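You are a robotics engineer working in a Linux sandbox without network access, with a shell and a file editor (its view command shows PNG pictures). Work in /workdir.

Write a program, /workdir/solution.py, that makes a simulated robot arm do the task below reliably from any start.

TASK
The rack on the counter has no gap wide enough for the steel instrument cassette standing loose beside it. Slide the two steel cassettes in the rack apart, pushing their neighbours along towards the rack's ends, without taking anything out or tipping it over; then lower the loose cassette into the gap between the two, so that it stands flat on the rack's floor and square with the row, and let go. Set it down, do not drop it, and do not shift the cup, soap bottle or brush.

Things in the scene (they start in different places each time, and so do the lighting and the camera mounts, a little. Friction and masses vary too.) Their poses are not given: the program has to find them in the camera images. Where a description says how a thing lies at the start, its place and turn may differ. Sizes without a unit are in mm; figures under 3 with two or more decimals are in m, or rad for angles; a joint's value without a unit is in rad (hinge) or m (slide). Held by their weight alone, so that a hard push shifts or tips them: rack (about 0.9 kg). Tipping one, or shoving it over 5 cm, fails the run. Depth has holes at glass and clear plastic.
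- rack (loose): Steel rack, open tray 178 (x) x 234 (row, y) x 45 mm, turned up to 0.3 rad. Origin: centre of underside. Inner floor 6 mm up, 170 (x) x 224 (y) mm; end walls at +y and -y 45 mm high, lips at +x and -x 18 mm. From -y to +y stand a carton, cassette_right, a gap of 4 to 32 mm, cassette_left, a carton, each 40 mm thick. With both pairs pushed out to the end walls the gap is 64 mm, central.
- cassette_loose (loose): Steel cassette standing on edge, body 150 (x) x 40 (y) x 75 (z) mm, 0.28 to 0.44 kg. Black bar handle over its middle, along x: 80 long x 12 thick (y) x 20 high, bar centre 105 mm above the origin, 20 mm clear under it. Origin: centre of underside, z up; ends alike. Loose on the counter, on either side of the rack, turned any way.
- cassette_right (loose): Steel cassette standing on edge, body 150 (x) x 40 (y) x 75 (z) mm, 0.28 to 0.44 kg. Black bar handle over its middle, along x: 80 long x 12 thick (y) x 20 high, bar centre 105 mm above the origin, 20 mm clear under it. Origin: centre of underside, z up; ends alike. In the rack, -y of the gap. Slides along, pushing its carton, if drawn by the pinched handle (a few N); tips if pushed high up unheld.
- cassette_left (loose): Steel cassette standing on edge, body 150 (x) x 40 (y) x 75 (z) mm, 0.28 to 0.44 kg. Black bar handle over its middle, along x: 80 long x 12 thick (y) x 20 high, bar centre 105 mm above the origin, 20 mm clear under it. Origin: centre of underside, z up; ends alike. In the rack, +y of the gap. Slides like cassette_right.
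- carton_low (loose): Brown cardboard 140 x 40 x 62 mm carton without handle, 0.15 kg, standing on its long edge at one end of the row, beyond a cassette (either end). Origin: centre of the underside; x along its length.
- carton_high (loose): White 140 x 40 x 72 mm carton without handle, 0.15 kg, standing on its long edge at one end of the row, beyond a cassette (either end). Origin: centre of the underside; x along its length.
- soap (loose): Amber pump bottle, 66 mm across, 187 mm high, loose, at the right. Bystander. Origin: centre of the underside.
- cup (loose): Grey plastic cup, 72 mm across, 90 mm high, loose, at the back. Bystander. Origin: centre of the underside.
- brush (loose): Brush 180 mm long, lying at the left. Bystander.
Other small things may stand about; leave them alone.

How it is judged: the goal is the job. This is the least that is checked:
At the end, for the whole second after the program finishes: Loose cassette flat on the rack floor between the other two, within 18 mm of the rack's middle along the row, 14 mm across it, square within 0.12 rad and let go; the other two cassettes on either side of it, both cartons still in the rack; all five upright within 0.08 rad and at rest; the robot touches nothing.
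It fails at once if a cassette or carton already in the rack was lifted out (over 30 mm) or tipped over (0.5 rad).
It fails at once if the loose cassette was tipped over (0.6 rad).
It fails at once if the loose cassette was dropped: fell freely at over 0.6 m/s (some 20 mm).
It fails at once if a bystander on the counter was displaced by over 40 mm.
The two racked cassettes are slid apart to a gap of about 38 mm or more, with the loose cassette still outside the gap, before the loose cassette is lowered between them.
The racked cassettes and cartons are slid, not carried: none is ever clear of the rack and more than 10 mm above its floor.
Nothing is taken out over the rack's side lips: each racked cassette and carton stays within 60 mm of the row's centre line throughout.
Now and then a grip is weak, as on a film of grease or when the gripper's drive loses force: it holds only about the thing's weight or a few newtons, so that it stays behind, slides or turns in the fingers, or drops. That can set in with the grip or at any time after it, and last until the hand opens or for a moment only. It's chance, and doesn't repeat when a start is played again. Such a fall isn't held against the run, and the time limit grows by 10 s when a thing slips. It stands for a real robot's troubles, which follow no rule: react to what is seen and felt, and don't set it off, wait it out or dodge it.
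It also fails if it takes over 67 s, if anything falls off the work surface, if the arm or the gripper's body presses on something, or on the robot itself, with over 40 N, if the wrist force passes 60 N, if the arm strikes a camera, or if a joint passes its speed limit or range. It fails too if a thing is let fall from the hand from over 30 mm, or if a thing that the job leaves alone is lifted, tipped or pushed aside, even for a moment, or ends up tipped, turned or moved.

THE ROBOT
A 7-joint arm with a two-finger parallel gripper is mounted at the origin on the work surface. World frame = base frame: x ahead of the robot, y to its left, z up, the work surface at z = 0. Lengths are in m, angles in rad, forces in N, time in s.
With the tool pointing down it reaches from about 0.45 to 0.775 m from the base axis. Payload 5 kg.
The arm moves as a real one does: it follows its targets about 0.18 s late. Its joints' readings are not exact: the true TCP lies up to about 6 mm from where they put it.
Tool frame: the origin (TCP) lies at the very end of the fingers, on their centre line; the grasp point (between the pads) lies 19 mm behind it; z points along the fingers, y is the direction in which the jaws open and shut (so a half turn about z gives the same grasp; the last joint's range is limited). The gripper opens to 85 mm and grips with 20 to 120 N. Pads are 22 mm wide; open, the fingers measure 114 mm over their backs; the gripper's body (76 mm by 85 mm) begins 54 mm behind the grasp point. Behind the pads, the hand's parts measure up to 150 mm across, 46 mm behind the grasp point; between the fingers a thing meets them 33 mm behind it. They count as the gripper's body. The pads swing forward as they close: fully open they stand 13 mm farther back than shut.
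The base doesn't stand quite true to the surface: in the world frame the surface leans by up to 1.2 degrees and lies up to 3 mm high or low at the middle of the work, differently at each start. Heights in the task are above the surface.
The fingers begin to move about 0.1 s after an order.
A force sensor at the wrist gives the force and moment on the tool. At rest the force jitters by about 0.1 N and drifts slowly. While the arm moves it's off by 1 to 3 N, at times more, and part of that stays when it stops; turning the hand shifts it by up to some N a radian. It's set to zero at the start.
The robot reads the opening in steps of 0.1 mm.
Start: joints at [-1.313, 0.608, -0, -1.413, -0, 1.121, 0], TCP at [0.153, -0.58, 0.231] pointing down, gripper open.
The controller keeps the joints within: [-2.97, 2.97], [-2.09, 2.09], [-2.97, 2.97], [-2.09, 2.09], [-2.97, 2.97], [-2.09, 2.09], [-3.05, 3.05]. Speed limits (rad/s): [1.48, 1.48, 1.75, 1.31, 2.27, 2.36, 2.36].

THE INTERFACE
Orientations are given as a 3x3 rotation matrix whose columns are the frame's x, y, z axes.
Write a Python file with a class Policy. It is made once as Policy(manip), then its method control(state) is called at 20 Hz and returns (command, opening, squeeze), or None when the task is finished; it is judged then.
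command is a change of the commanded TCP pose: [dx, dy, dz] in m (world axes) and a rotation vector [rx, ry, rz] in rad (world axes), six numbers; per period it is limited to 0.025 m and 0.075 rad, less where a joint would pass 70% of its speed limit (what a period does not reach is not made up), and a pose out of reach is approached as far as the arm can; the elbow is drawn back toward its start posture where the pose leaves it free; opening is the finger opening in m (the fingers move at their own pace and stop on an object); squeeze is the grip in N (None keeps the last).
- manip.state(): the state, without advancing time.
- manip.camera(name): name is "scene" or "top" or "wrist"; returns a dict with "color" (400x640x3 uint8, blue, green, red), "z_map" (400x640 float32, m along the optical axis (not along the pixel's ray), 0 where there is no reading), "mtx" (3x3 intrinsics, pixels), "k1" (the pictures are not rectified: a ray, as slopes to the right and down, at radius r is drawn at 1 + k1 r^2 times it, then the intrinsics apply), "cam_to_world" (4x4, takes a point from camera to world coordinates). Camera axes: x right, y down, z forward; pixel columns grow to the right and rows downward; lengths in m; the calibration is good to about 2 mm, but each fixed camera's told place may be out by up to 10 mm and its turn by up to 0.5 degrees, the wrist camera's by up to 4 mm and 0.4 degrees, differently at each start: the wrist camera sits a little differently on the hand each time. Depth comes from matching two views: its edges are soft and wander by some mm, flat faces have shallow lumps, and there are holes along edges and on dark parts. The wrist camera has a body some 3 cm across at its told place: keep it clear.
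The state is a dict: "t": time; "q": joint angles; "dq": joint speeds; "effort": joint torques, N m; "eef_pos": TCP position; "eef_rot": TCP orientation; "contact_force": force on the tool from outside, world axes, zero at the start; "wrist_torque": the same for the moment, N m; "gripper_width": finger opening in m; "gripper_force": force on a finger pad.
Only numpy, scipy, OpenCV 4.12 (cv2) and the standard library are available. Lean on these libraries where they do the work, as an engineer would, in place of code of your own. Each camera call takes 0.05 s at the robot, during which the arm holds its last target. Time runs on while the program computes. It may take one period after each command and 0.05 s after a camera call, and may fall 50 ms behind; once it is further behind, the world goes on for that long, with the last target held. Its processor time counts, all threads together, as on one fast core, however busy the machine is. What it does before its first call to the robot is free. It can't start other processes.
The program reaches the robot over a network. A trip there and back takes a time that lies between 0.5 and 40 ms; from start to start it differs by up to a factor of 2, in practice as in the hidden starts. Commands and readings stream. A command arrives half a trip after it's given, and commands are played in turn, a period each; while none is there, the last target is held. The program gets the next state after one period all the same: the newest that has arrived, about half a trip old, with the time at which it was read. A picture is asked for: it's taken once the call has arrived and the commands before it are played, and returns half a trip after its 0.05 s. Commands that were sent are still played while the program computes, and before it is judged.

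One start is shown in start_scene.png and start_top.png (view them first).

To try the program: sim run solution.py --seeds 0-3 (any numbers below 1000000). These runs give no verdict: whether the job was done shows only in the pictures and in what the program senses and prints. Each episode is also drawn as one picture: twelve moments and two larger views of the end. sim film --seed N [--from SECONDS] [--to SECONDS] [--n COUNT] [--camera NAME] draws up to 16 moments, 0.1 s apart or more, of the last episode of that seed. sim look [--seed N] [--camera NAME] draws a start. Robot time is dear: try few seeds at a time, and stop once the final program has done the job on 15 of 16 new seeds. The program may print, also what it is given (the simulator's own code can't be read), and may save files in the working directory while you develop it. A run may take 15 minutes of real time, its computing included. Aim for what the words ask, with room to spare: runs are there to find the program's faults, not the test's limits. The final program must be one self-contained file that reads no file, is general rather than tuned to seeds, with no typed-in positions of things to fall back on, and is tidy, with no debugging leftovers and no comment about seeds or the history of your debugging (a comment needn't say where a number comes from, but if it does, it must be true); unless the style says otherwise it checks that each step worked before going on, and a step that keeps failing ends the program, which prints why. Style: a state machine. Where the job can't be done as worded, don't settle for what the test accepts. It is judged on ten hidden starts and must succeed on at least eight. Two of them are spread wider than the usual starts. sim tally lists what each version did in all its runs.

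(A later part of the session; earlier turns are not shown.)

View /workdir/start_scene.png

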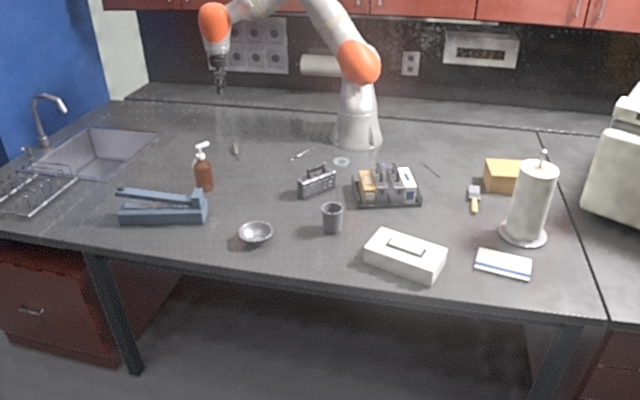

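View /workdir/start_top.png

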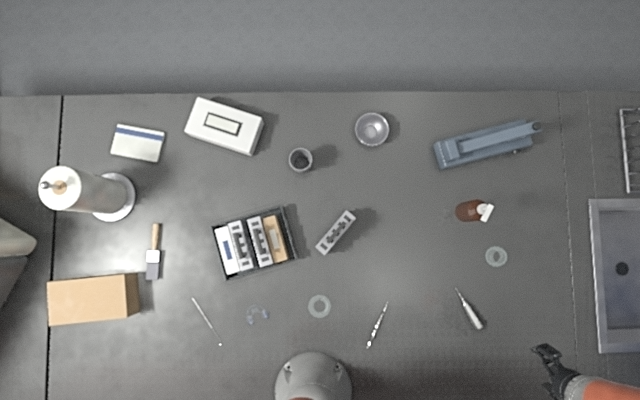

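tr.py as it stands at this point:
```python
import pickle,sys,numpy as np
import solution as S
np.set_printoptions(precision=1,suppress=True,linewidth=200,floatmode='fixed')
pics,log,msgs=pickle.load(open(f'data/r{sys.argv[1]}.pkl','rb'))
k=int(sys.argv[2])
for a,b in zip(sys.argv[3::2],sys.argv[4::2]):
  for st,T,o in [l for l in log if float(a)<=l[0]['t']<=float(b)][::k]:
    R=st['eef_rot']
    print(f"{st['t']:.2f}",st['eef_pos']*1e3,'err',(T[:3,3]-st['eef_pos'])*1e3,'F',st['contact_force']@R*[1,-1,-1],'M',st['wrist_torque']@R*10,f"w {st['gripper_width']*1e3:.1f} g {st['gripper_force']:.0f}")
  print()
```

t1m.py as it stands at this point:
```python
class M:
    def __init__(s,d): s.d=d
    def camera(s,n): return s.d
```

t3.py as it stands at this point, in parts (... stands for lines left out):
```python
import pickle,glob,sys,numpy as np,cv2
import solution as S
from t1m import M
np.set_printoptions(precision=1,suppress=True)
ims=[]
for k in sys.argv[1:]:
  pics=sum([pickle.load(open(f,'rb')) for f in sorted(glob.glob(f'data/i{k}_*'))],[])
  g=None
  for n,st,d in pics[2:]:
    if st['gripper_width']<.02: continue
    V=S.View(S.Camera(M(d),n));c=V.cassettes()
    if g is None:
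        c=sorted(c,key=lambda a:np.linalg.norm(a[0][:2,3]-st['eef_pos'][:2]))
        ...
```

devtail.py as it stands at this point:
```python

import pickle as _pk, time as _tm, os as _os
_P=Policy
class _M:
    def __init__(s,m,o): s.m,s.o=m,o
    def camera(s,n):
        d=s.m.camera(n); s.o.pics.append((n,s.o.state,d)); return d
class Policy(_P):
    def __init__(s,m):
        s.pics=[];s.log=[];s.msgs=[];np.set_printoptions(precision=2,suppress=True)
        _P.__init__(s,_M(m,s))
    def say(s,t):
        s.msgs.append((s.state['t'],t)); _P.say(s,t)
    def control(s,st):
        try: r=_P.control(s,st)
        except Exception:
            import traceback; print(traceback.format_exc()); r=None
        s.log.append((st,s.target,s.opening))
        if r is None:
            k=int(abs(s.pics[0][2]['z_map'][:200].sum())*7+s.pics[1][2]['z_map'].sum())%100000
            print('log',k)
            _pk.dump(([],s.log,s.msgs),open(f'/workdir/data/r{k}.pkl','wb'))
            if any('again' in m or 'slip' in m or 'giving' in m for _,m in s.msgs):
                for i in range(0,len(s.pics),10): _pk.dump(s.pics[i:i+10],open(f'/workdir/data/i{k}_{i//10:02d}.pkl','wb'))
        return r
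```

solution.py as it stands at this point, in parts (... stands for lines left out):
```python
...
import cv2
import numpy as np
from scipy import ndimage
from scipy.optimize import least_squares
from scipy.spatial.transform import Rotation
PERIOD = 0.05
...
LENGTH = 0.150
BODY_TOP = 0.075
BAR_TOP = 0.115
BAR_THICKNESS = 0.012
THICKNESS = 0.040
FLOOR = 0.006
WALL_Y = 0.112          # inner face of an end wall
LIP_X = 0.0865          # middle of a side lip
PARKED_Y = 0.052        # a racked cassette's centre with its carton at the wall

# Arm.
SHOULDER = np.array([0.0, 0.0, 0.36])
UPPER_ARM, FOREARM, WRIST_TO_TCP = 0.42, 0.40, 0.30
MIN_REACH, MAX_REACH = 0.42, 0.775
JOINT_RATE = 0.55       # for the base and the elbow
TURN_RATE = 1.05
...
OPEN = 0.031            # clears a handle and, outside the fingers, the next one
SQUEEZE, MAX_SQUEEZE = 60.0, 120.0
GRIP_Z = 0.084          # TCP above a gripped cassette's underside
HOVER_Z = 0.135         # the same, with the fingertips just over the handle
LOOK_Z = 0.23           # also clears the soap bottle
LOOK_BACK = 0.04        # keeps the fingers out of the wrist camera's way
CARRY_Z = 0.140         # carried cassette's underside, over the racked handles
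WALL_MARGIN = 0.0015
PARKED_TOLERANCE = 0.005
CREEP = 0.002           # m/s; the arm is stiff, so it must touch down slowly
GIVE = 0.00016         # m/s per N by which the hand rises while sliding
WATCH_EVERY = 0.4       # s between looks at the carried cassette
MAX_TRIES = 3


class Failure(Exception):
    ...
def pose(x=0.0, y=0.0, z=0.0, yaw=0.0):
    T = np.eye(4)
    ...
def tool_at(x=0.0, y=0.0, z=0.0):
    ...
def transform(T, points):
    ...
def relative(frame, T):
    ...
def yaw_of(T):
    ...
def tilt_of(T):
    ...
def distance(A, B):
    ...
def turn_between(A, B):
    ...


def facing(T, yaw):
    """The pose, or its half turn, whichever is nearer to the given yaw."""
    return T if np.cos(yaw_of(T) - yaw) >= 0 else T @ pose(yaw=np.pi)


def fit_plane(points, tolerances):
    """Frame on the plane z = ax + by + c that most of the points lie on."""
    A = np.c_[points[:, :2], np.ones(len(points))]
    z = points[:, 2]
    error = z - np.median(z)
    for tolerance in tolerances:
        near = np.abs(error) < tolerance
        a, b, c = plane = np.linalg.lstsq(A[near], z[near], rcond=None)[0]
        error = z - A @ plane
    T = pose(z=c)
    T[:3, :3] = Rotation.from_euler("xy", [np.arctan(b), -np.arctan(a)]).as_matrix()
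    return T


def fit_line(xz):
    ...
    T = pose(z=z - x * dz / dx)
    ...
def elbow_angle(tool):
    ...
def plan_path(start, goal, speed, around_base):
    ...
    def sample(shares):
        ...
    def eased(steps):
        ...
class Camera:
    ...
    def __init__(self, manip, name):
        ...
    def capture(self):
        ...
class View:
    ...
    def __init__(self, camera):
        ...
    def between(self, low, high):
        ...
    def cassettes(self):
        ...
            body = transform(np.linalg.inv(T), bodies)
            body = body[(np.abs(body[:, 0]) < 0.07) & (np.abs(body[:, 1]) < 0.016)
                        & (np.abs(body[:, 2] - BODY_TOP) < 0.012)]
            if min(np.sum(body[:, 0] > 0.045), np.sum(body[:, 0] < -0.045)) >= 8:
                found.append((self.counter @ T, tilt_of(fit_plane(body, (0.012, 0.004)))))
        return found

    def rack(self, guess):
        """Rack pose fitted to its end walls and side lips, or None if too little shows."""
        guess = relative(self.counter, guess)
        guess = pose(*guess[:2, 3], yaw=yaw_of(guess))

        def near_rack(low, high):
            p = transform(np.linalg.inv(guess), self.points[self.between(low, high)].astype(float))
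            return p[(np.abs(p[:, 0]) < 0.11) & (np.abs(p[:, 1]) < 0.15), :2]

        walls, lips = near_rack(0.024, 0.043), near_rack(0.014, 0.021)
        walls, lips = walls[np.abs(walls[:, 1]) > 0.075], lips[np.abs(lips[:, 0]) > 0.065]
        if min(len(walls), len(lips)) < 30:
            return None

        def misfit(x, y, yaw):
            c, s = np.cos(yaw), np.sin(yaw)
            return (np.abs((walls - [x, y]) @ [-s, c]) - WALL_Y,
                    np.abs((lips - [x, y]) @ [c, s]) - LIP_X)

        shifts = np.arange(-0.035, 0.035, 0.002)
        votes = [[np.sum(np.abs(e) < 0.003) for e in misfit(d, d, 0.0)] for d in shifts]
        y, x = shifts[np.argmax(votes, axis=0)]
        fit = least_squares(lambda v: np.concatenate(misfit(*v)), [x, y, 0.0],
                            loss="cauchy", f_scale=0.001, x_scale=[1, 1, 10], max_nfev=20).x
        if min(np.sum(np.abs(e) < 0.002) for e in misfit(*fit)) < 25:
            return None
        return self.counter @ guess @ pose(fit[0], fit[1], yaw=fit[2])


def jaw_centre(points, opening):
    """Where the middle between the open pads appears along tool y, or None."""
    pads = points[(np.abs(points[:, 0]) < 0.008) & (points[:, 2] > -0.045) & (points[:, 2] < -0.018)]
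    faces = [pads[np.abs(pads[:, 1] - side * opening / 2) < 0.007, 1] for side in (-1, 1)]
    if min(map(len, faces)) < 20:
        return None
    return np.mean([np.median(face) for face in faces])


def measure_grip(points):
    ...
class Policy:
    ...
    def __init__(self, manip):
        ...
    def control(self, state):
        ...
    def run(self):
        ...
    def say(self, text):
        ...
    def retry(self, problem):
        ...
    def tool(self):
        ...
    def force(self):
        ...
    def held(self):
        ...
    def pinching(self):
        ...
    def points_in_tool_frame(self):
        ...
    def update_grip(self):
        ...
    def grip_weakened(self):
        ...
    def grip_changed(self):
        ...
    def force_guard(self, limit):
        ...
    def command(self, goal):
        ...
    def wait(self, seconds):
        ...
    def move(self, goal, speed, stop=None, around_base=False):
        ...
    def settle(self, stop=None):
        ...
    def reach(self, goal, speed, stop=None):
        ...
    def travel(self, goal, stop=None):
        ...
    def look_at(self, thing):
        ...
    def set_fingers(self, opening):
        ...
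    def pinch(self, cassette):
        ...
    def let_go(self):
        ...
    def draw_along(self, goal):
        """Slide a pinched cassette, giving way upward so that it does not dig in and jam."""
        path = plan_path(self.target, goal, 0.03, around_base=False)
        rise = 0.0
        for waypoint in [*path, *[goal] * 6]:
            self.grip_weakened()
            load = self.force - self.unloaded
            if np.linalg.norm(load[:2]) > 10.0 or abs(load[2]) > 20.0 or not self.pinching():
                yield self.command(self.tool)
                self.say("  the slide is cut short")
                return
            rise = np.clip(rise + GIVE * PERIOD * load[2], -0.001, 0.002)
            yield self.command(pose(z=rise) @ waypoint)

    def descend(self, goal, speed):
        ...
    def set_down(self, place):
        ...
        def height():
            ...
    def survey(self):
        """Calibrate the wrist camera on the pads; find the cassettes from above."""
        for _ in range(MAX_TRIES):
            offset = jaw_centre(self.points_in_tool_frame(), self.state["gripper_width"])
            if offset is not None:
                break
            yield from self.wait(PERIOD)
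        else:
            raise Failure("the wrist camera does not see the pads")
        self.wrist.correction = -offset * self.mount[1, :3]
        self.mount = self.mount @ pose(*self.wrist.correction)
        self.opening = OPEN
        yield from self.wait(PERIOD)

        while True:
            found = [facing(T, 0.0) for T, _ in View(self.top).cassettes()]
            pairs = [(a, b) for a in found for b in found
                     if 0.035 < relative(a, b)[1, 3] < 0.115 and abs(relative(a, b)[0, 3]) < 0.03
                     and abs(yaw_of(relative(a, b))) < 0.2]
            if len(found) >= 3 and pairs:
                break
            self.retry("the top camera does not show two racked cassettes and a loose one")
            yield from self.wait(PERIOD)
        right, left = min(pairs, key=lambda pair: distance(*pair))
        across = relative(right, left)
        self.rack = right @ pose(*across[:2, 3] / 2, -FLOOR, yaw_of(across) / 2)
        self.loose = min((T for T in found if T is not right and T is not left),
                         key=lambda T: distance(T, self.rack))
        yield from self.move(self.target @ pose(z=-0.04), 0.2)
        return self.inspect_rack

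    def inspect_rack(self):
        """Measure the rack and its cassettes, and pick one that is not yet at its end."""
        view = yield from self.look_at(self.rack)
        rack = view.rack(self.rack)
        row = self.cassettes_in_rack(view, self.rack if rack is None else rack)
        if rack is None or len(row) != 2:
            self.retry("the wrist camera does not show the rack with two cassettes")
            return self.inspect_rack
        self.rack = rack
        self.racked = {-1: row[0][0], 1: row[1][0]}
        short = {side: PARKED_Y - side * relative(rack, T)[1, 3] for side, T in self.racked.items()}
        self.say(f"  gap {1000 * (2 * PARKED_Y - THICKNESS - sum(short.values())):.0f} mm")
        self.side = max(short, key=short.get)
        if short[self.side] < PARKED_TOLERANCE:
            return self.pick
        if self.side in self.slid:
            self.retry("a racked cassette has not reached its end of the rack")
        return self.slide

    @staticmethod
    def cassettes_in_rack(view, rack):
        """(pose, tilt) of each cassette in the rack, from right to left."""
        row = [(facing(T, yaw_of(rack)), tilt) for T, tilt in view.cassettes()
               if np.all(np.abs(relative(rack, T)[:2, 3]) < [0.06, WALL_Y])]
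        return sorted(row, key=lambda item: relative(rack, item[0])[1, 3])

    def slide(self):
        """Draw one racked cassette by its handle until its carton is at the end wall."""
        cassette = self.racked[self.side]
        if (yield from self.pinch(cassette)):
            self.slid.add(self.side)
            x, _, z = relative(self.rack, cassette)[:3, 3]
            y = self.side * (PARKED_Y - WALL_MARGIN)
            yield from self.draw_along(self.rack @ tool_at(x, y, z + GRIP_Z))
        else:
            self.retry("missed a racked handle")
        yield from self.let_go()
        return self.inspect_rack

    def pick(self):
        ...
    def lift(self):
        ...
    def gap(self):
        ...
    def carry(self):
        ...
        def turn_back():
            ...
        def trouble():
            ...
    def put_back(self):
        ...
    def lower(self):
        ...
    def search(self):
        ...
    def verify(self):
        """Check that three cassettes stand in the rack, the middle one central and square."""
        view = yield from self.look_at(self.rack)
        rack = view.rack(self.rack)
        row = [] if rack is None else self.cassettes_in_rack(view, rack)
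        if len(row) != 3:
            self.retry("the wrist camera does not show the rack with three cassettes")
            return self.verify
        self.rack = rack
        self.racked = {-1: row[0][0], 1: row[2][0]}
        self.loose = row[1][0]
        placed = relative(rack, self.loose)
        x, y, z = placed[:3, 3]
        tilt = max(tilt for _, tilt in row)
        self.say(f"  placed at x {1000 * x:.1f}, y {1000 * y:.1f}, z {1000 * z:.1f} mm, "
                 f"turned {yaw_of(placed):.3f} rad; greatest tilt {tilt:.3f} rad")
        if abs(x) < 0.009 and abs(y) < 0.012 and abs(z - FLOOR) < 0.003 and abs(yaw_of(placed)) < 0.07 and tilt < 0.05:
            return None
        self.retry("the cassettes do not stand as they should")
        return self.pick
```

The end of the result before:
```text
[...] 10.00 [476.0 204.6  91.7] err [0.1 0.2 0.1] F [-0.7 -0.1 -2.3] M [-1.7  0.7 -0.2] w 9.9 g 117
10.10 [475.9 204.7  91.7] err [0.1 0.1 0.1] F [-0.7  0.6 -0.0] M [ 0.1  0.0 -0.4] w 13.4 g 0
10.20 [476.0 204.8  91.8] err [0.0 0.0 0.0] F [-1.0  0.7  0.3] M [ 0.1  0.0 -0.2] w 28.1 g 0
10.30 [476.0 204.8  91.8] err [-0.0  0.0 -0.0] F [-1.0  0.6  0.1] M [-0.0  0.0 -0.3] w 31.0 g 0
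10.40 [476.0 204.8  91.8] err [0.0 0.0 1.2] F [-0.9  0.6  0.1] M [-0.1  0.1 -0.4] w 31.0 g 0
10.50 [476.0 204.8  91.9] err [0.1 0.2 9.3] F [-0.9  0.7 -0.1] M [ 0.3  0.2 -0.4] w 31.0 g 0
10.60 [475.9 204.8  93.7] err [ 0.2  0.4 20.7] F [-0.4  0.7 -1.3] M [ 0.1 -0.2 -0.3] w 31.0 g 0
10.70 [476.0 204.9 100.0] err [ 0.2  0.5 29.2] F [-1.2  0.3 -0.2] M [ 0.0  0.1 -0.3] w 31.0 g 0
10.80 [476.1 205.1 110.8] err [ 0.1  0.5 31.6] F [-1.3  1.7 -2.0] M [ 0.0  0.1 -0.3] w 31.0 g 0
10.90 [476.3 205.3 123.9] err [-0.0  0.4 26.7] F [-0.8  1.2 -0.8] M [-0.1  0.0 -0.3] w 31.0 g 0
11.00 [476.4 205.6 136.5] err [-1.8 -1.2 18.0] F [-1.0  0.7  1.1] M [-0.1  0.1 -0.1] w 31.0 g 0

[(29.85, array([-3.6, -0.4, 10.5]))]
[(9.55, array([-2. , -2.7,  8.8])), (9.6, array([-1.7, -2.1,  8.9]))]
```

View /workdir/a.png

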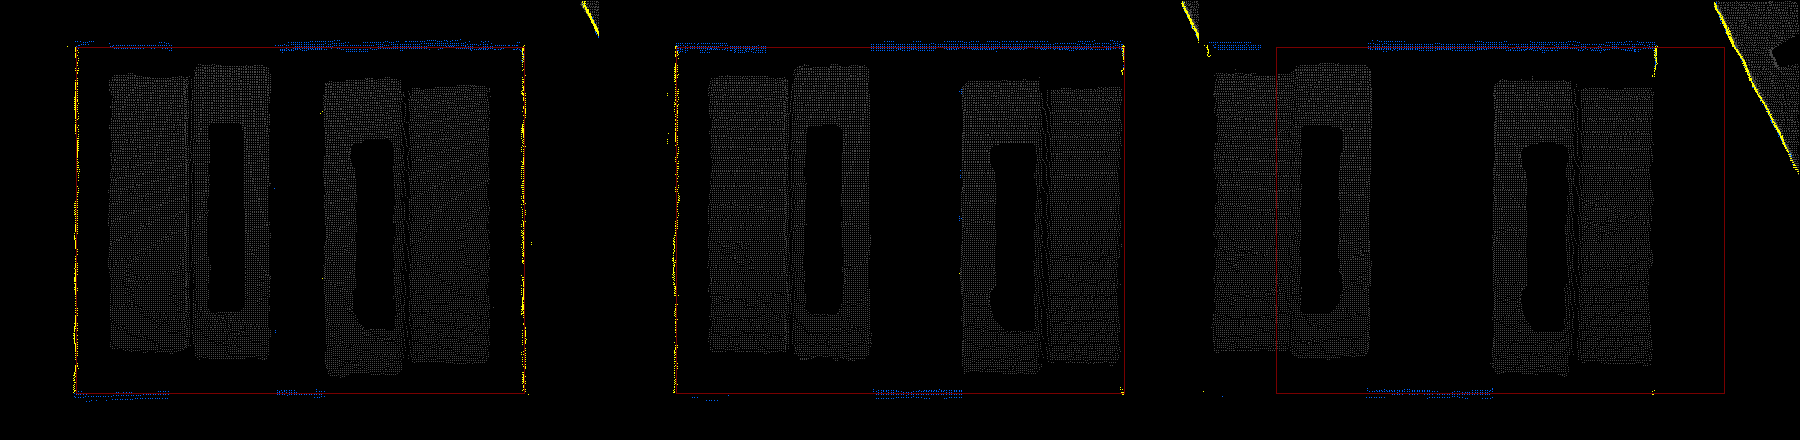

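```bash
cd /workdir; python3 - <<'E'
import pickle,numpy as np,glob
np.set_printoptions(precision=1,suppress=True,linewidth=200)
for f in glob.glob('/workdir/data/r*.pkl'):
    _,log,m=pickle.load(open(f,'rb'))
    tp=[t for t,x in m if x=='pick'][0];out=[];cur=None
    for i,(s,T,o) in enumerate(log):
        if s['t']>tp: break
        if o==0:
            if cur is None: cur=[];F0=s['contact_force'];out.append(cur)
            if s['gripper_width']<.012: cur.append(abs(((s['contact_force']-F0)@s['eef_rot'])[1]))
        else: cur=None
    print(f[-9:],[(round(float(max(c)),1),round(float(max(np.min([c[i:i+6] for i in range(len(c)-6)],1))),1)) for c in out])
E
python3 tr.py 53837 3 20.3 23
```

```text
49598.pkl [(1.8, 1.2), (2.8, 2.0)]
42221.pkl [(2.2, 1.6), (2.2, 1.5)]
52686.pkl [(2.3, 0.8), (3.2, 2.2)]
66622.pkl [(1.8, 0.9), (1.8, 0.9)]
47376.pkl [(2.5, 1.6), (3.2, 1.6)]
50614.pkl [(1.4, 0.7), (2.2, 1.6)]
49565.pkl [(1.9, 1.4), (1.9, 1.1)]
53971.pkl [(4.6, 3.9), (3.7, 3.1)]
47142.pkl [(5.5, 2.5), (1.6, 1.0)]
56970.pkl [(1.6, 1.0), (2.6, 1.4)]
49182.pkl [(2.5, 1.5), (3.1, 2.4)]
52252.pkl [(2.1, 1.6), (2.4, 1.5)]
53837.pkl [(2.0, 1.1), (2.0, 1.5), (5.8, 4.5)]
71450.pkl [(2.5, 1.8), (3.5, 2.5)]
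52994.pkl [(2.3, 1.8), (1.9, 1.2)]
67194.pkl [(2.3, 1.8), (2.7, 1.5)]
70069.pkl [(1.5, 0.9), (2.3, 1.4)]
56847.pkl [(1.7, 1.5), (3.9, 0.9)]
40012.pkl [(2.1, 1.1), (2.0, 1.2)]
63041.pkl [(2.8, 1.9), (2.0, 1.4)]
20.32 [550.6 -68.0  91.1] err [-0.3 -3.4  0.0] F [-1.1  5.5  3.7] M [14.0 -1.8 -2.1] w 11.0 g 59
20.47 [550.4 -69.5  91.1] err [-0.4 -5.0  0.0] F [-0.7  4.6  0.8] M [11.6 -0.6 -0.8] w 11.0 g 59
20.62 [550.2 -72.2  91.1] err [-0.5 -6.2 -0.0] F [-0.3  3.9 -1.0] M [10.5  0.1 -0.2] w 11.0 g 59
20.77 [549.9 -75.7  91.1] err [-0.5 -7.1 -0.0] F [ 0.4  4.0 -1.7] M [10.2  0.0 -0.1] w 11.0 g 58
20.92 [549.6 -79.7  91.0] err [-0.6 -7.5 -0.1] F [ 0.1  3.6 -1.5] M [10.4  0.2 -0.0] w 11.0 g 58
21.07 [549.2 -84.0  90.9] err [-0.6 -7.5 -0.1] F [ 0.5  3.8 -1.3] M [10.6  0.2 -0.1] w 11.0 g 59
21.22 [548.9 -88.3  90.9] err [-0.5 -7.0 -0.1] F [-0.6  3.5 -0.8] M [10.8  0.1 -0.2] w 11.0 g 59
21.37 [548.5 -92.4  90.8] err [-0.5 -6.2 -0.0] F [-0.8  4.3 -0.4] M [10.6  0.1 -0.0] w 11.0 g 59
21.52 [548.2 -96.0  90.7] err [-0.4 -4.9 -0.0] F [-0.4  4.3 -0.9] M [10.7  0.2  0.2] w 11.0 g 59
21.67 [548.0 -98.9  90.7] err [-0.2 -3.1 -0.0] F [-0.2  4.2 -0.8] M [10.9  0.3  0.1] w 11.0 g 59
21.82 [ 547.8 -100.8   90.7] err [-0.1 -1.3 -0.0] F [-0.5  3.9 -0.4] M [10.8 -0.0 -0.0] w 11.0 g 59
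21.97 [ 547.8 -101.5   90.6] err [-0.0 -0.6  0.0] F [-0.4  4.2 -0.1] M [11.2 -0.1 -0.1] w 11.0 g 59
22.12 [ 547.8 -101.7   90.6] err [-0.0 -0.4  0.0] F [-0.4  4.4  0.3] M [11.3 -0.2  0.1] w 11.0 g 59
22.27 [ 547.7 -102.0   90.6] err [ 0.0 -0.1  0.0] F [-0.2 -0.1  0.2] M [-0.3  0.1  0.2] w 20.6 g 0
22.42 [ 547.7 -102.1   90.6] err [ 0.0 -0.0  0.0] F [-0.4 -0.1  0.1] M [-0.3  0.2  0.1] w 31.0 g 0
22.57 [ 547.7 -102.1   90.6] err [ 0.0 -0.0  4.4] F [-0.4 -0.2  0.2] M [-0.3  0.1  0.1] w 31.0 g 0
22.72 [ 547.7 -102.1   92.2] err [ 0.2 -0.3 21.0] F [-0.4 -0.4 -0.8] M [-0.0  0.2  0.1] w 31.0 g 0
22.87 [ 547.7 -102.2  102.8] err [ 0.2 -0.4 32.2] F [-1.7  0.4 -1.5] M [0.0 0.1 0.2] w 31.0 g 0
```

```bash
cd /workdir; cat > ed.py <<'E'
s=open('solution.py').read()
def rep(a,b):
    global s
    assert s.count(a)==1,a
    s=s.replace(a,b)
def between(a,b,new):
    global s
    i=s.index(a);j=s.index(b,i);s=s[:i]+new+s[j:]
between("    def rack(self, guess)","def jaw_centre",'''    def rack(self, roughly, count):
        """The rack's pose and its cassettes from right to left; None unless count are seen."""
        row, others = [], []
        for T, tilt in self.cassettes():
            inside = np.all(np.abs(relative(roughly, T)[:2, 3]) < [0.06, WALL_Y])
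            (row if inside else others).append((facing(T, yaw_of(roughly)), tilt))
        if len(row) != count:
            return None
        row.sort(key=lambda item: relative(roughly, item[0])[1, 3])
        rack = self.fit_rack(row[0][0], row[-1][0], [T for T, _ in others])
        return None if rack is None else (rack, row)

    def fit_rack(self, right, left, others):
        """Fit the end walls and side lips, within the play that the outer cassettes allow."""
        middle = relative(self.counter, midway(right, left))
        middle = pose(*middle[:2, 3], yaw=yaw_of(middle))
        offset = np.abs(relative(right, left)[:2, 3]) / 2
        play_x, play_y = np.maximum([PLAY_X, PARKED_Y] - offset, 0.0) + 0.003

        def outline(low, high):
            p = self.points[self.between(low, high)].astype(float)
            for T in others:
                beside = np.abs(transform(relative(T, self.counter), p)[:, :2])
                p = p[np.any(beside > [LENGTH / 2 + 0.004, THICKNESS / 2 + 0.004], axis=1)]
            p = transform(np.linalg.inv(middle), p)[:, :2]
            # One point per cell, so that a face counts by its length and not by its area.
            return p[np.unique(np.round(p / 0.002), axis=0, return_index=True)[1]]

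        def best_shift(p, axis, line, play):
            shifts = np.arange(-play, play, 0.001)
            near = np.abs(np.abs(p[:, axis] - shifts[:, None]) - line) < 0.003
            best = np.argmax(near.sum(axis=1))
            return shifts[best], p[near[best]]

        walls, lips = outline(0.024, 0.043), outline(0.014, 0.021)
        x, lips = best_shift(lips[np.abs(lips[:, 1]) < WALL_Y], 0, LIP_X, play_x)
        y, walls = best_shift(walls[np.abs(walls[:, 0] - x) < LIP_X + 0.003], 1, WALL_Y, play_y)
        if len(lips) < 20 or len(walls) < 4:
            return None

        def misfit(v):
            c, s = np.cos(v[2]), np.sin(v[2])
            return np.r_[np.abs((walls - v[:2]) @ [-s, c]) - WALL_Y,
                         np.abs((lips - v[:2]) @ [c, s]) - LIP_X]

        x, y, yaw = least_squares(misfit, [x, y, 0.0], loss="soft_l1", f_scale=0.001,
                                  x_scale=[1, 1, 10], max_nfev=20).x
        return self.counter @ middle @ pose(x, y, yaw=yaw)


''')
rep("def fit_plane(",'''def midway(A, B):
    """Halfway between two upright things that are turned much alike."""
    step = relative(A, B)
    return A @ pose(*step[:3, 3] / 2, yaw_of(step) / 2)


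def fit_plane(''')
rep("PARKED_Y = 0.052 ","PLAY_X = 0.010          # a cassette's room to either side between the lips\nPARKED_Y = 0.052 ")
rep('''        across = relative(right, left)
        self.rack = right @ pose(*across[:2, 3] / 2, -FLOOR, yaw_of(across) / 2)
''','''        self.rack = midway(right, left) @ pose(z=-FLOOR)
''')
between("        view = yield from self.look_at(self.rack)\n        rack = view.rack(self.rack)\n        row = self.cass","    def slide(",'''        seen = (yield from self.look_at(self.rack)).rack(self.rack, 2)
        if seen is None:
            self.retry("the wrist camera does not show the rack with two cassettes")
            return self.inspect_rack
        self.rack, ((right, _), (left, _)) = seen
        self.racked = {-1: right, 1: left}
        out = {side: side * relative(self.rack, T)[1, 3] for side, T in self.racked.items()}
        gap = sum(out.values()) - THICKNESS
        self.say(f"  gap {1000 * gap:.0f} mm")
        if gap >= WIDE_GAP:
            return self.pick
        self.side = min(out, key=out.get)
        if self.side in self.slid:
            self.retry("a racked cassette has not reached its end of the rack")
        return self.slide

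''')
rep("PARKED_TOLERANCE = 0.005","WIDE_GAP = 0.055")
between("        view = yield from self.look_at(self.rack)\n        rack = view.rack(self.rack)\n        row = [] if","        x, y, z = placed",'''        seen = (yield from self.look_at(self.rack)).rack(self.rack, 3)
        if seen is None:
            self.retry("the wrist camera does not show the rack with three cassettes")
            return self.verify
        self.rack, row = seen
        self.racked = {-1: row[0][0], 1: row[2][0]}
        self.loose = row[1][0]
        placed = relative(self.rack, self.loose)
''')
rep("np.linalg.norm(load[:2]) > 10.0","np.linalg.norm(load[:2]) > 8.0")
rep("CREEP = 0.002  ","CREEP = 0.0015 ")
open('solution.py','w').write(s)
E
python3 ed.py; cat > t3.py <<'E'
import pickle,glob,sys,numpy as np,cv2,time
import solution as S
from t1m import M
np.set_printoptions(precision=1,suppress=True)
def test(k,pics):
  g=None
  for n,st,d in pics:
    if st['gripper_width']<.02: continue
    t=time.time();V=S.View(S.Camera(M(d),n));c=V.cassettes()
    if g is None:
        c=sorted(c,key=lambda a:np.linalg.norm(a[0][:2,3]-st['eef_pos'][:2]))
        g=S.midway(S.facing(c[0][0],0),S.facing(c[1][0],0))
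    if np.linalg.norm(g[:2,3]-st['eef_pos'][:2])>.1: continue
    r=V.rack(g,2) or V.rack(g,3)
    if r is None: print('none');continue
    r,row=r;g=r
    print(k,round(st['t'],1),r[:3,3]*1e3,round(S.yaw_of(r),3),*[S.relative(r,T)[:2,3]*1e3 for T,_ in row],round(time.time()-t,3))
for k in sorted({f[6:-7] for f in glob.glob('data/i*')}):
  test(k,sum([pickle.load(open(f,'rb')) for f in sorted(glob.glob(f'data/i{k}_*'))],[])[2:])
for k in (53971,49182,71450): test(k,pickle.load(open(f'data/r{k}.pkl','rb'))[0][2:])
E
python3 t3.py
```

```text
47376 3.5 [ 610.4 -231.     0.9] 0.211 [  0.7 -24.7] [ 1.5 27.7] 0.038
47376 10.2 [ 610.  -231.5    0.9] 0.21 [  0.4 -48.1] [ 1.5 27.7] 0.033
47376 16.6 [ 610.1 -231.2    0.8] 0.214 [  0.2 -48.4] [ 2. 50.] 0.03
47376 28.1 [ 609.8 -231.5    0.8] 0.212 [  0.1 -48.3] [ 1.9 50.1] 0.031
47376 45.6 [ 610.1 -231.     0.9] 0.213 [  0.  -48.5] [-2.8  1.3] [ 1.6 50. ] 0.036
50614 3.2 [ 501.4 -241.3    5.7] -0.098 [  2.5 -32.6] [ 1.2 35.1] 0.031
50614 9.5 [ 501.3 -241.9    5.6] -0.095 [  1.5 -49.5] [ 0.9 35.4] 0.029
50614 15.7 [ 501.  -241.3    5.6] -0.095 [  2.4 -50.1] [ 1.6 49.1] 0.028
50614 35.1 [ 501.1 -241.5    5.7] -0.096 [  2.4 -49.9] [ 1.9 49.5] 0.03
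50614 51.2 [ 501.7 -241.9    5.6] -0.095 [  1.2 -49.6] [-1.1 -0.2] [ 0.8 49.7] 0.035
53837 4.5 [559.1 -15.7   1.6] -0.084 [ -4.3 -31.6] [ 3.2 33.6] 0.032
53837 10.8 [558.7 -16.    1.5] -0.085 [ -3.7 -50.7] [ 4.1 33.6] 0.03
53837 17.0 [558.6 -16.1   1.5] -0.085 [ -4.  -50.7] [ 4.1 49.1] 0.03
53837 24.2 [556.  -49.6   0.9] -0.086 [ -4.  -50.7] [ 4.4 49.1] 0.03
53837 37.8 [556.2 -49.5   0.9] -0.088 [ -4.2 -50.9] [-1.1 -2. ] [ 4.  48.9] 0.034
56847 5.7 [462.7 191.4  -1.7] -0.251 [  0.3 -22.5] [ 1.9 36. ] 0.034
56847 12.5 [462.8 191.5  -1.8] -0.25 [  0.2 -49.9] [ 2.  35.7] 0.03
56847 18.1 [462.7 191.4  -1.8] -0.25 [  0.9 -49.9] [ 1.7 40.2] 0.03
56847 23.6 [463.  191.1  -1.8] -0.248 [ -0.4 -49.8] [ 1.9 43.9] 0.03
56847 29.4 [463.  191.2  -1.8] -0.248 [  0.3 -49.9] [ 2.2 50.1] 0.029
56847 46.4 [463.2 191.4  -1.8] -0.249 [ -0.3 -50. ] [-1.2 -0.2] [ 1.7 50. ] 0.035
53971 5.6 [443.2 197.5   5.2] 0.224 [ -2.4 -34.4] [-4.  29.8] 0.03
53971 11.8 [442.8 197.4   5. ] 0.221 [ -1.5 -34.7] [-3.5 50.3] 0.029
53971 17.9 [443.3 196.5   5. ] 0.23 [ -2.7 -48.8] [-3.6 51.2] 0.029
53971 33.7 [443.4 197.    5.1] 0.226 [ -2.3 -49.1] [-1.7  1.4] [-3.9 50.7] 0.036
49182 3.7 [ 606.4 -175.2   -1.1] 0.268 [ -4.4 -24.4] [ 1.2 26.3] 0.031
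49182 10.3 [ 605.9 -175.5   -1.1] 0.264 [ -3.3 -49.2] [ 2.3 26.2] 0.029
49182 16.8 [ 605.7 -175.5   -1.1] 0.269 [ -3.5 -49.4] [ 2.4 50.3] 0.028
49182 31.7 [ 606.  -175.8   -1.2] 0.271 [ -4.  -48.8] [-0.7  1.9] [ 2.1 50.7] 0.036
71450 5.3 [534.8 171.   -1.7] -0.25 [  0.6 -27.6] [ 0.6 27.9] 0.029
71450 11.8 [534.5 171.   -1.7] -0.254 [  1. -51.] [ 0.8 27.5] 0.029
71450 18.3 [534.5 170.6  -1.7] -0.25 [  1.  -50.8] [ 1.1 49.6] 0.029
71450 32.7 [535.1 170.7  -1.7] -0.251 [  0.3 -50.8] [-0.7 -1.8] [ 0.6 49.6] 0.035
```

```bash
cd /workdir; python3 - <<'E'
s=open('solution.py').read()
a='''        if len(lips) < 20 or len(walls) < 4:
            return None
'''
b='''        if len(lips) < 20 or (len(walls) < 4 and play_y > 0.008):
            return None
        if len(walls) < 4:      # both hidden by cartons, so the row fills the rack evenly
            y, walls = 0.0, walls[:0]
'''
assert a in s
open('solution.py','w').write(s.replace(a,b))
E
sed -n '1,50p;150,$p' solution.py
```

```text
"""Make room in the rack and stand the loose cassette in the gap.

The top camera finds the three cassette handles roughly, and the wrist camera
measures each thing just before it is touched. Poses are 4x4 matrices in the
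world frame; a thing's origin is the centre of its underside, with z up.
"""
import cv2
import numpy as np
from scipy import ndimage
from scipy.optimize import least_squares
from scipy.spatial.transform import Rotation

PERIOD = 0.05

# Cassette and rack.
LENGTH = 0.150
BODY_TOP = 0.075
BAR_TOP = 0.115
BAR_THICKNESS = 0.012
THICKNESS = 0.040
FLOOR = 0.006
WALL_Y = 0.112          # inner face of an end wall
LIP_X = 0.0865          # middle of a side lip
PLAY_X = 0.010          # a cassette's room to either side between the lips
PARKED_Y = 0.052        # a racked cassette's centre with its carton at the wall

# Arm.
SHOULDER = np.array([0.0, 0.0, 0.36])
UPPER_ARM, FOREARM, WRIST_TO_TCP = 0.42, 0.40, 0.30
MIN_REACH, MAX_REACH = 0.42, 0.775
JOINT_RATE = 0.55       # for the base and the elbow
TURN_RATE = 1.05

# How the job is done.
OPEN = 0.031            # clears a handle and, outside the fingers, the next one
SQUEEZE, MAX_SQUEEZE = 60.0, 120.0
GRIP_Z = 0.084          # TCP above a gripped cassette's underside
HOVER_Z = 0.135         # the same, with the fingertips just over the handle
LOOK_Z = 0.23           # also clears the soap bottle
LOOK_BACK = 0.04        # keeps the fingers out of the wrist camera's way
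CARRY_Z = 0.140         # carried cassette's underside, over the racked handles
WALL_MARGIN = 0.0015
WIDE_GAP = 0.055
CREEP = 0.0015          # m/s; the arm is stiff, so it must touch down slowly
GIVE = 0.00016         # m/s per N by which the hand rises while sliding
WATCH_EVERY = 0.4       # s between looks at the carried cassette
MAX_TRIES = 3


class Failure(Exception):
        return u * u * (3 - 2 * u)

    pieces = 20
    trial = sample(eased(pieces))
    bearing = np.arctan2(trial[:, 1, 3], trial[:, 0, 3])
    wrist = np.unwrap([yaw_of(T) for T in trial]) - bearing
    duration = pieces * max(
        np.linalg.norm(np.diff(trial[:, :3, 3], axis=0), axis=1).max() / speed,
        np.abs(np.diff(bearing)).max() / JOINT_RATE,
        np.abs(np.diff([elbow_angle(T) for T in trial])).max() / JOINT_RATE,
        np.abs(np.diff(wrist)).max() / TURN_RATE)
    duration = max(duration, 1.5 * np.linalg.norm(turn) / TURN_RATE, 0.25)
    return sample(eased(int(np.ceil(duration / PERIOD)))[1:])


# ---------------------------------------------------------------- perception

class Camera:
    """Turns one camera's depth pictures into points."""

    def __init__(self, manip, name):
        self.manip, self.name = manip, name
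        self.rays = None
        self.correction = np.zeros(3)   # to its told place, in camera axes

    def capture(self):
        """World points per pixel, and which of them lie on a real surface."""
        shot = self.manip.camera(self.name)
        depth = cv2.medianBlur(shot["z_map"], 3)
        if self.rays is None:
            v, u = np.indices(depth.shape, dtype=np.float32)
            slopes = cv2.undistortPoints(np.dstack([u, v]).reshape(-1, 1, 2), shot["mtx"],
                                         np.array([shot["k1"], 0.0, 0.0, 0.0]))
            self.rays = np.dstack([slopes.reshape(*depth.shape, 2), np.ones_like(depth)])
        self.pose = shot["cam_to_world"] @ pose(*self.correction)
        points = cv2.transform(self.rays * depth[..., None], self.pose[:3])
        jump = cv2.morphologyEx(depth, cv2.MORPH_GRADIENT, np.ones((3, 3), np.uint8))
        return points, (depth > 0) & (jump < 0.045 * depth)


class View:
    """A depth picture in the frame of the counter that it shows."""

    def __init__(self, camera):
        points, self.valid = camera.capture()
        some = points[::5, ::5][self.valid[::5, ::5]].astype(float)
        some = some[(np.abs(some[:, 2]) < 0.03) & (np.hypot(some[:, 0], some[:, 1]) < 0.95)]
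        if len(some) < 200:
            raise Failure(f"the {camera.name} camera does not see the counter")
        self.counter = fit_plane(some, (0.015, 0.008, 0.004, 0.003))
        self.points = cv2.transform(points, np.linalg.inv(self.counter)[:3])
        self.height = self.points[..., 2]

    def between(self, low, high):
        return self.valid & (self.height > low) & (self.height < high)

    def cassettes(self):
        """Poses of the standing cassettes: a handle bar over a flat, lower body."""
        labels, _ = ndimage.label(self.between(BAR_TOP - 0.015, BAR_TOP + 0.02), np.ones((3, 3)))
        bodies = self.points[self.between(BODY_TOP - 0.015, BODY_TOP + 0.02)].astype(float)
        found = []
        for label, box in enumerate(ndimage.find_objects(labels), 1):
            bar = self.points[box][labels[box] == label].astype(float)
            if len(bar) < 25:
                continue
            top = np.percentile(bar[:, 2], 70)
            flat = bar[bar[:, 2] > top - 0.005, :2]
            axis = np.linalg.eigh(np.cov(flat.T))[1][:, 1]
            T = pose(*flat.mean(axis=0), top - BAR_TOP, np.arctan2(axis[1], axis[0]))
            low, high = np.percentile(transform(np.linalg.inv(T), bar)[bar[:, 2] > top - 0.005],
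                                      [2, 98], axis=0)
            length, width = (high - low)[:2]
            if not (0.06 < length < 0.095 and width < 0.022):
                continue
            T = T @ pose(*(low + high)[:2] / 2)
            body = transform(np.linalg.inv(T), bodies)
            body = body[(np.abs(body[:, 0]) < 0.07) & (np.abs(body[:, 1]) < 0.016)
                        & (np.abs(body[:, 2] - BODY_TOP) < 0.012)]
            if min(np.sum(body[:, 0] > 0.045), np.sum(body[:, 0] < -0.045)) >= 8:
                found.append((self.counter @ T, tilt_of(fit_plane(body, (0.012, 0.004)))))
        return found

    def rack(self, roughly, count):
        """The rack's pose and its cassettes from right to left; None unless count are seen."""
        row, others = [], []
        for T, tilt in self.cassettes():
            inside = np.all(np.abs(relative(roughly, T)[:2, 3]) < [0.06, WALL_Y])
            (row if inside else others).append((facing(T, yaw_of(roughly)), tilt))
        if len(row) != count:
            return None
        row.sort(key=lambda item: relative(roughly, item[0])[1, 3])
        rack = self.fit_rack(row[0][0], row[-1][0], [T for T, _ in others])
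        return None if rack is None else (rack, row)

    def fit_rack(self, right, left, others):
        """Fit the end walls and side lips, within the play that the outer cassettes allow."""
        middle = relative(self.counter, midway(right, left))
        middle = pose(*middle[:2, 3], yaw=yaw_of(middle))
        offset = np.abs(relative(right, left)[:2, 3]) / 2
        play_x, play_y = np.maximum([PLAY_X, PARKED_Y] - offset, 0.0) + 0.003

        def outline(low, high):
            p = self.points[self.between(low, high)].astype(float)
            for T in others:
                beside = np.abs(transform(relative(T, self.counter), p)[:, :2])
                p = p[np.any(beside > [LENGTH / 2 + 0.004, THICKNESS / 2 + 0.004], axis=1)]
            p = transform(np.linalg.inv(middle), p)[:, :2]
            # One point per cell, so that a face counts by its length and not by its area.
            return p[np.unique(np.round(p / 0.002), axis=0, return_index=True)[1]]

        def best_shift(p, axis, line, play):
            shifts = np.arange(-play, play, 0.001)
            near = np.abs(np.abs(p[:, axis] - shifts[:, None]) - line) < 0.003
            best = np.argmax(near.sum(axis=1))
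            return shifts[best], p[near[best]]

        walls, lips = outline(0.024, 0.043), outline(0.014, 0.021)
        x, lips = best_shift(lips[np.abs(lips[:, 1]) < WALL_Y], 0, LIP_X, play_x)
        y, walls = best_shift(walls[np.abs(walls[:, 0] - x) < LIP_X + 0.003], 1, WALL_Y, play_y)
        if len(lips) < 20 or (len(walls) < 4 and play_y > 0.008):
            return None
        if len(walls) < 4:      # both hidden by cartons, so the row fills the rack evenly
            y, walls = 0.0, walls[:0]

        def misfit(v):
            c, s = np.cos(v[2]), np.sin(v[2])
            return np.r_[np.abs((walls - v[:2]) @ [-s, c]) - WALL_Y,
                         np.abs((lips - v[:2]) @ [c, s]) - LIP_X]

        x, y, yaw = least_squares(misfit, [x, y, 0.0], loss="soft_l1", f_scale=0.001,
                                  x_scale=[1, 1, 10], max_nfev=20).x
        return self.counter @ middle @ pose(x, y, yaw=yaw)


def jaw_centre(points, opening):
    """Where the middle between the open pads appears along tool y, or None."""
    pads = points[(np.abs(points[:, 0]) < 0.008) & (points[:, 2] > -0.045) & (points[:, 2] < -0.018)]
    faces = [pads[np.abs(pads[:, 1] - side * opening / 2) < 0.007, 1] for side in (-1, 1)]
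    if min(map(len, faces)) < 20:
        return None
    return np.mean([np.median(face) for face in faces])


def measure_grip(points):
    """Tool pose in the held cassette's frame, from points in the tool frame, or None.

    Flat pads leave the cassette free only to slide and to turn between them, so
    a line along the top of its body and its handle tells all.
    """
    nominal = tool_at(z=GRIP_Z)
    p = transform(nominal, points)
    p = p[(np.abs(p[:, 1]) < 0.016) & (np.abs(p[:, 0]) < 0.12) & (p[:, 2] > 0.02) & (p[:, 2] < 0.14)]
    lid = p[(np.abs(p[:, 1]) > 0.01) & (p[:, 0] > 0.025) & (p[:, 2] < BAR_TOP - 0.005)]
    if len(lid) < 200:
        return None

    frame = fit_line(lid[:, [0, 2]])
    local = transform(np.linalg.inv(frame), p)
    on_lid = np.abs(local[:, 2]) < 0.003
    on_bar = (np.abs(local[:, 2] - (BAR_TOP - BODY_TOP)) < 0.004) & (np.abs(local[:, 1]) < 0.004)
    if min(on_lid.sum(), on_bar.sum()) < 100:
        return None
    end = np.percentile(local[on_lid, 0], 99.5)
    tops = np.r_[local[on_lid], local[on_bar] - [0.0, 0.0, BAR_TOP - BODY_TOP]]
    frame = frame @ pose(x=end - LENGTH / 2) @ fit_line(tops[:, [0, 2]] - [end - LENGTH / 2, 0.0])
    return relative(frame @ pose(z=-BODY_TOP), nominal)


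# ------------------------------------------------------------- state machine

class Policy:
    """Each state is a generator that yields arm commands and returns the next state."""

    def __init__(self, manip):
        self.top, self.wrist = Camera(manip, "top"), Camera(manip, "wrist")
        self.state = None
        self.target = None          # commanded tool pose
        self.opening, self.squeeze = 0.085, SQUEEZE
        self.rack = None
        self.racked = {}            # side (-1 right, +1 left) -> pose
        self.loose = None
        self.side = None            # of the cassette being slid
        self.slid = set()
        self.grip = None            # tool pose in the held cassette's frame
        self.grip_bias = None       # takes a measured grip to the true one
        self.watched_at = 0.0
        self.unloaded = None        # force reading just before the last pinch
        self.mount = None           # wrist camera pose in the tool frame
        self.tries = {}
        self.machine = self.run()

    def control(self, state):
        self.state = state
        command = next(self.machine, None)
        return None if command is None else (command, self.opening, self.squeeze)

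    def run(self):
        self.target = self.tool
        step = self.survey
        try:
            while step is not None:
                self.say(step.__name__)
                step = yield from step()
            self.say("done: the cassette stands in the gap")
        except Failure as reason:
            self.say(f"giving up in {step.__name__}: {reason}")

    def say(self, text):
        print(f"{self.state['t']:5.1f} s  {text}")

    def retry(self, problem):
        """Note a problem; one that keeps coming back ends the program."""
        self.tries[problem] = self.tries.get(problem, 0) + 1
        if self.tries[problem] > MAX_TRIES:
            raise Failure(problem)
        self.say(f"  {problem}; trying again")

    # ---- sensing

    @property
    def tool(self):
        T = pose(*self.state["eef_pos"])
        T[:3, :3] = self.state["eef_rot"]
        return T

    @property
    def force(self):
        return np.array(self.state["contact_force"])

    @property
    def held(self):
        """Pose of the cassette in hand."""
        return self.tool @ np.linalg.inv(self.grip)

    def pinching(self):
        return abs(self.state["gripper_width"] - BAR_THICKNESS) < 0.003

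    def points_in_tool_frame(self):
        points, valid = self.wrist.capture()
        if self.mount is None:
            self.mount = relative(self.tool, self.wrist.pose)
        return transform(self.mount @ np.linalg.inv(self.wrist.pose), points[valid]).astype(float)

    def update_grip(self):
        """Look at the held cassette; True if it has moved in the fingers or left them."""
        self.watched_at = self.state["t"]
        seen = measure_grip(self.points_in_tool_frame()) if self.pinching() else None
        if seen is None:
            return not self.pinching()
        seen = self.grip_bias @ seen
        if distance(seen, self.grip) < 0.002 and np.linalg.norm(turn_between(seen, self.grip)) < 0.03:
            return False
        self.say(f"  the cassette has slipped {1000 * distance(seen, self.grip):.0f} mm in the fingers")
        self.grip = seen
        return True

    def grip_weakened(self):
        """True when the pad force first falls off, which is answered by squeezing harder."""
        if self.squeeze == MAX_SQUEEZE or self.state["gripper_force"] > 0.7 * SQUEEZE:
            return False
        self.say("  the grip has gone weak")
        self.squeeze = MAX_SQUEEZE
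        return True

    def grip_changed(self):
        """Watch the carried cassette; True if the hold has just weakened, slipped or gone."""
        due = self.state["t"] - self.watched_at >= WATCH_EVERY
        return not self.pinching() or self.grip_weakened() or (due and self.update_grip())

    def force_guard(self, limit):
        """A test for whether the force has changed by more than the limit since now."""
        before = self.force
        return lambda: np.linalg.norm(self.force - before) > limit

    # ---- motion

    def command(self, goal):
        step = np.r_[goal[:3, 3] - self.target[:3, 3], turn_between(self.target, goal)]
        self.target = goal
        return step

    def wait(self, seconds):
        for _ in range(round(seconds / PERIOD)):
            yield np.zeros(6)

    def move(self, goal, speed, stop=None, around_base=False):
        """Follow a path to the goal; False if the stop test ended it early."""
        for waypoint in plan_path(self.target, goal, speed, around_base):
            if stop and stop():
                yield self.command(self.tool)
                return False
            yield self.command(waypoint)
        return True

    def settle(self, stop=None):
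        """Wait for the lagging arm to come to rest; False if the stop test came first."""
        for period in range(24):
            if stop and stop():
                yield self.command(self.tool)
                return False
            before = self.tool
            yield np.zeros(6)
            if period >= 3 and distance(before, self.tool) < 0.0001:
                break
        return True

    def reach(self, goal, speed, stop=None):
        return (yield from self.move(goal, speed, stop)) and (yield from self.settle(stop))

    def travel(self, goal, stop=None):
        """Move through free space and make up whatever the controller left out."""
        for _ in range(MAX_TRIES):
            if not ((yield from self.move(goal, 0.35, stop, around_base=True))
                    and (yield from self.settle(stop))):
                return False
            if distance(self.tool, goal) < 0.0015 and np.linalg.norm(turn_between(self.tool, goal)) < 0.01:
                return True
            self.target = self.tool
        raise Failure("the arm does not reach its goal")

    def look_at(self, thing):
        goal = thing @ tool_at(x=-LOOK_BACK, z=LOOK_Z)
        radius = np.hypot(*goal[:2, 3])
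        goal[:2, 3] *= np.clip(radius, MIN_REACH, MAX_REACH) / radius
        yield from self.travel(goal)
        return View(self.wrist)

    def set_fingers(self, opening):
        self.opening = opening
        yield from self.wait(0.25)
        for _ in range(30):
            before = self.state["gripper_width"]
            yield from self.wait(0.1)
            if abs(self.state["gripper_width"] - before) < 0.0003:
                break

    def pinch(self, cassette):
        """Come down astride a handle and close on it; False if that failed."""
        yield from self.travel(cassette @ tool_at(z=HOVER_Z))
        if not (yield from self.reach(cassette @ tool_at(z=GRIP_Z), 0.08, self.force_guard(5.0))):
            return False
        self.unloaded, self.squeeze = self.force, SQUEEZE
        yield from self.set_fingers(0.0)
        return self.pinching()

    def let_go(self):
        """Open the fingers and draw them straight up, clear of the handles."""
        yield from self.set_fingers(OPEN)
        yield from self.move(self.target @ pose(z=-0.06), 0.15)

    def draw_along(self, goal):
        """Slide a pinched cassette, giving way upward so that it does not dig in and jam."""
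        path = plan_path(self.target, goal, 0.03, around_base=False)
        rise = 0.0
        for waypoint in [*path, *[goal] * 6]:
            self.grip_weakened()
            load = self.force - self.unloaded
            if np.linalg.norm(load[:2]) > 8.0 or abs(load[2]) > 20.0 or not self.pinching():
                yield self.command(self.tool)
                self.say("  the slide is cut short")
                return
            rise = np.clip(rise + GIVE * PERIOD * load[2], -0.001, 0.002)
            yield self.command(pose(z=rise) @ waypoint)

    def descend(self, goal, speed):
        """Take the held cassette down to a pose, making up for any slip on the way."""
        struck = self.force_guard(9.0)
        path = plan_path(self.target, goal @ self.grip, speed, around_base=False)
        for waypoint in path @ np.linalg.inv(self.grip):
            self.grip_changed()
            if struck() or not self.pinching():
                yield self.command(self.tool)
                return False
            yield self.command(waypoint @ self.grip)
        return (yield from self.settle(struck))

    def set_down(self, place):
        """Lower the held cassette until a place bears it; False if it is lost or held up."""
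        def height():
            return relative(place, self.held)[2, 3]

        free = True
        if height() > 0.015:
            free = yield from self.descend(place @ pose(z=0.012), 0.2)
            self.update_grip()
        hanging = self.force[2]
        if free and height() > 0.003:
            free = yield from self.descend(place @ pose(z=0.0015), 0.04)
        if free and height() > 0.0:
            for _ in range(round(0.006 / CREEP / PERIOD)):
                if self.force[2] - hanging > 1.8 or not self.pinching():
                    break
                yield self.command(pose(z=-CREEP * PERIOD) @ self.target)
            yield self.command(self.tool)
        self.update_grip()
        return self.pinching() and height() < 0.004

    # ---- states

    def survey(self):
        """Calibrate the wrist camera on the pads; find the cassettes from above."""
        for _ in range(MAX_TRIES):
            offset = jaw_centre(self.points_in_tool_frame(), self.state["gripper_width"])
            if offset is not None:
                break
            yield from self.wait(PERIOD)
        else:
            raise Failure("the wrist camera does not see the pads")
        self.wrist.correction = -offset * self.mount[1, :3]
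        self.mount = self.mount @ pose(*self.wrist.correction)
        self.opening = OPEN
        yield from self.wait(PERIOD)

        while True:
            found = [facing(T, 0.0) for T, _ in View(self.top).cassettes()]
            pairs = [(a, b) for a in found for b in found
                     if 0.035 < relative(a, b)[1, 3] < 0.115 and abs(relative(a, b)[0, 3]) < 0.03
                     and abs(yaw_of(relative(a, b))) < 0.2]
            if len(found) >= 3 and pairs:
                break
            self.retry("the top camera does not show two racked cassettes and a loose one")
            yield from self.wait(PERIOD)
        right, left = min(pairs, key=lambda pair: distance(*pair))
        self.rack = midway(right, left) @ pose(z=-FLOOR)
        self.loose = min((T for T in found if T is not right and T is not left),
                         key=lambda T: distance(T, self.rack))
        yield from self.move(self.target @ pose(z=-0.04), 0.2)
        return self.inspect_rack

    def inspect_rack(self):
        """Measure the rack and its cassettes, and pick one that is not yet at its end."""
        seen = (yield from self.look_at(self.rack)).rack(self.rack, 2)
        if seen is None:
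            self.retry("the wrist camera does not show the rack with two cassettes")
            return self.inspect_rack
        self.rack, ((right, _), (left, _)) = seen
        self.racked = {-1: right, 1: left}
        out = {side: side * relative(self.rack, T)[1, 3] for side, T in self.racked.items()}
        gap = sum(out.values()) - THICKNESS
        self.say(f"  gap {1000 * gap:.0f} mm")
        if gap >= WIDE_GAP:
            return self.pick
        self.side = min(out, key=out.get)
        if self.side in self.slid:
            self.retry("a racked cassette has not reached its end of the rack")
        return self.slide

    def slide(self):
        """Draw one racked cassette by its handle until its carton is at the end wall."""
        cassette = self.racked[self.side]
        if (yield from self.pinch(cassette)):
            self.slid.add(self.side)
            x, _, z = relative(self.rack, cassette)[:3, 3]
            y = self.side * (PARKED_Y - WALL_MARGIN)
            yield from self.draw_along(self.rack @ tool_at(x, y, z + GRIP_Z))
        else:
            self.retry("missed a racked handle")
        yield from self.let_go()
        return self.inspect_rack

    def pick(self):
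        """Measure the loose cassette and pinch its handle."""
        view = yield from self.look_at(facing(self.loose, yaw_of(self.rack)))
        near = [T for T, _ in view.cassettes() if distance(T, self.loose) < 0.035]
        if not near:
            self.retry("the loose cassette is not where it was seen")
            return self.search
        self.loose = facing(min(near, key=lambda T: distance(T, self.loose)), yaw_of(self.tool))
        if (yield from self.pinch(self.loose)):
            seen = measure_grip(self.points_in_tool_frame())
            if seen is not None:
                self.grip = tool_at(z=GRIP_Z)
                self.grip_bias = self.grip @ np.linalg.inv(seen)
                return self.lift
        self.retry("missed the loose handle")
        yield from self.let_go()
        return self.pick

    def lift(self):
        """Raise the cassette, gently at first, high enough to pass over the row."""
        for height, speed in ((0.01, 0.04), (CARRY_Z, 0.22)):
            if not (yield from self.move(self.loose @ pose(z=height) @ self.grip, speed, self.grip_changed)):
                return self.put_back
        return self.carry

    def gap(self):
        """Where the cassette is to stand: midway between the two racked ones."""
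        y = np.mean([relative(self.rack, T)[1, 3] for T in self.racked.values()])
        return self.rack @ pose(y=y, z=FLOOR)

    def carry(self):
        """Bring the cassette over the gap; if it slips, make for the nearer resting place."""
        def turn_back():
            return not self.pinching() or distance(self.held, self.loose) < distance(self.held, over_gap)

        def trouble():
            return self.grip_changed() and (turn_back() or distance(self.grip, planned_grip) > 0.008)

        over_gap, planned_grip = self.gap() @ pose(z=CARRY_Z - FLOOR), self.grip
        if (yield from self.travel(over_gap @ planned_grip, trouble)):
            return self.lower
        return self.put_back if turn_back() else self.carry

    def put_back(self):
        """Return the cassette to where it stood, to take hold of it anew."""
        self.retry("the cassette had to be put back or was lost")
        x, y, z = relative(self.loose, self.held)[:3, 3]
        if self.pinching() and np.hypot(x, y) > 0.01:
            yield from self.move(self.loose @ pose(z=z) @ self.grip, 0.35,
                                 lambda: not self.pinching(), around_base=True)
        if self.pinching() and not (yield from self.set_down(self.loose)) and self.pinching():
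            raise Failure("the cassette cannot be set down where it stood")
        return self.search

    def lower(self):
        """Lower the cassette into the gap and let go once the floor bears it."""
        if (yield from self.set_down(self.gap())):
            yield from self.let_go()
            return self.verify
        if self.pinching():
            self.say("  the way into the gap is blocked")
            yield from self.reach(self.gap() @ pose(z=CARRY_Z - FLOOR) @ self.grip, 0.15)
        return self.put_back

    def search(self):
        """Open the hand and find the loose cassette again below it."""
        hand = relative(self.rack, self.tool)
        below = self.rack @ pose(*hand[:2, 3], yaw=yaw_of(hand))
        yield from self.let_go()
        while True:
            view = yield from self.look_at(below)
            found = [T for T, _ in view.cassettes()
                     if all(distance(T, other) > 0.025 for other in self.racked.values())]
            if found:
                break
            self.retry("no loose cassette is seen standing")
        self.loose = min(found, key=lambda T: distance(T, below))
        return self.verify if distance(self.loose, self.rack) < 0.05 else self.inspect_rack

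    def verify(self):
        """Check that three cassettes stand in the rack, the middle one central and square."""
        seen = (yield from self.look_at(self.rack)).rack(self.rack, 3)
        if seen is None:
            self.retry("the wrist camera does not show the rack with three cassettes")
            return self.verify
        self.rack, row = seen
        self.racked = {-1: row[0][0], 1: row[2][0]}
        self.loose = row[1][0]
        placed = relative(self.rack, self.loose)
        x, y, z = placed[:3, 3]
        tilt = max(tilt for _, tilt in row)
        self.say(f"  placed at x {1000 * x:.1f}, y {1000 * y:.1f}, z {1000 * z:.1f} mm, "
                 f"turned {yaw_of(placed):.3f} rad; greatest tilt {tilt:.3f} rad")
        if abs(x) < 0.009 and abs(y) < 0.012 and abs(z - FLOOR) < 0.003 and abs(yaw_of(placed)) < 0.07 and tilt < 0.05:
            return None
        self.retry("the cassettes do not stand as they should")
        return self.pick
```

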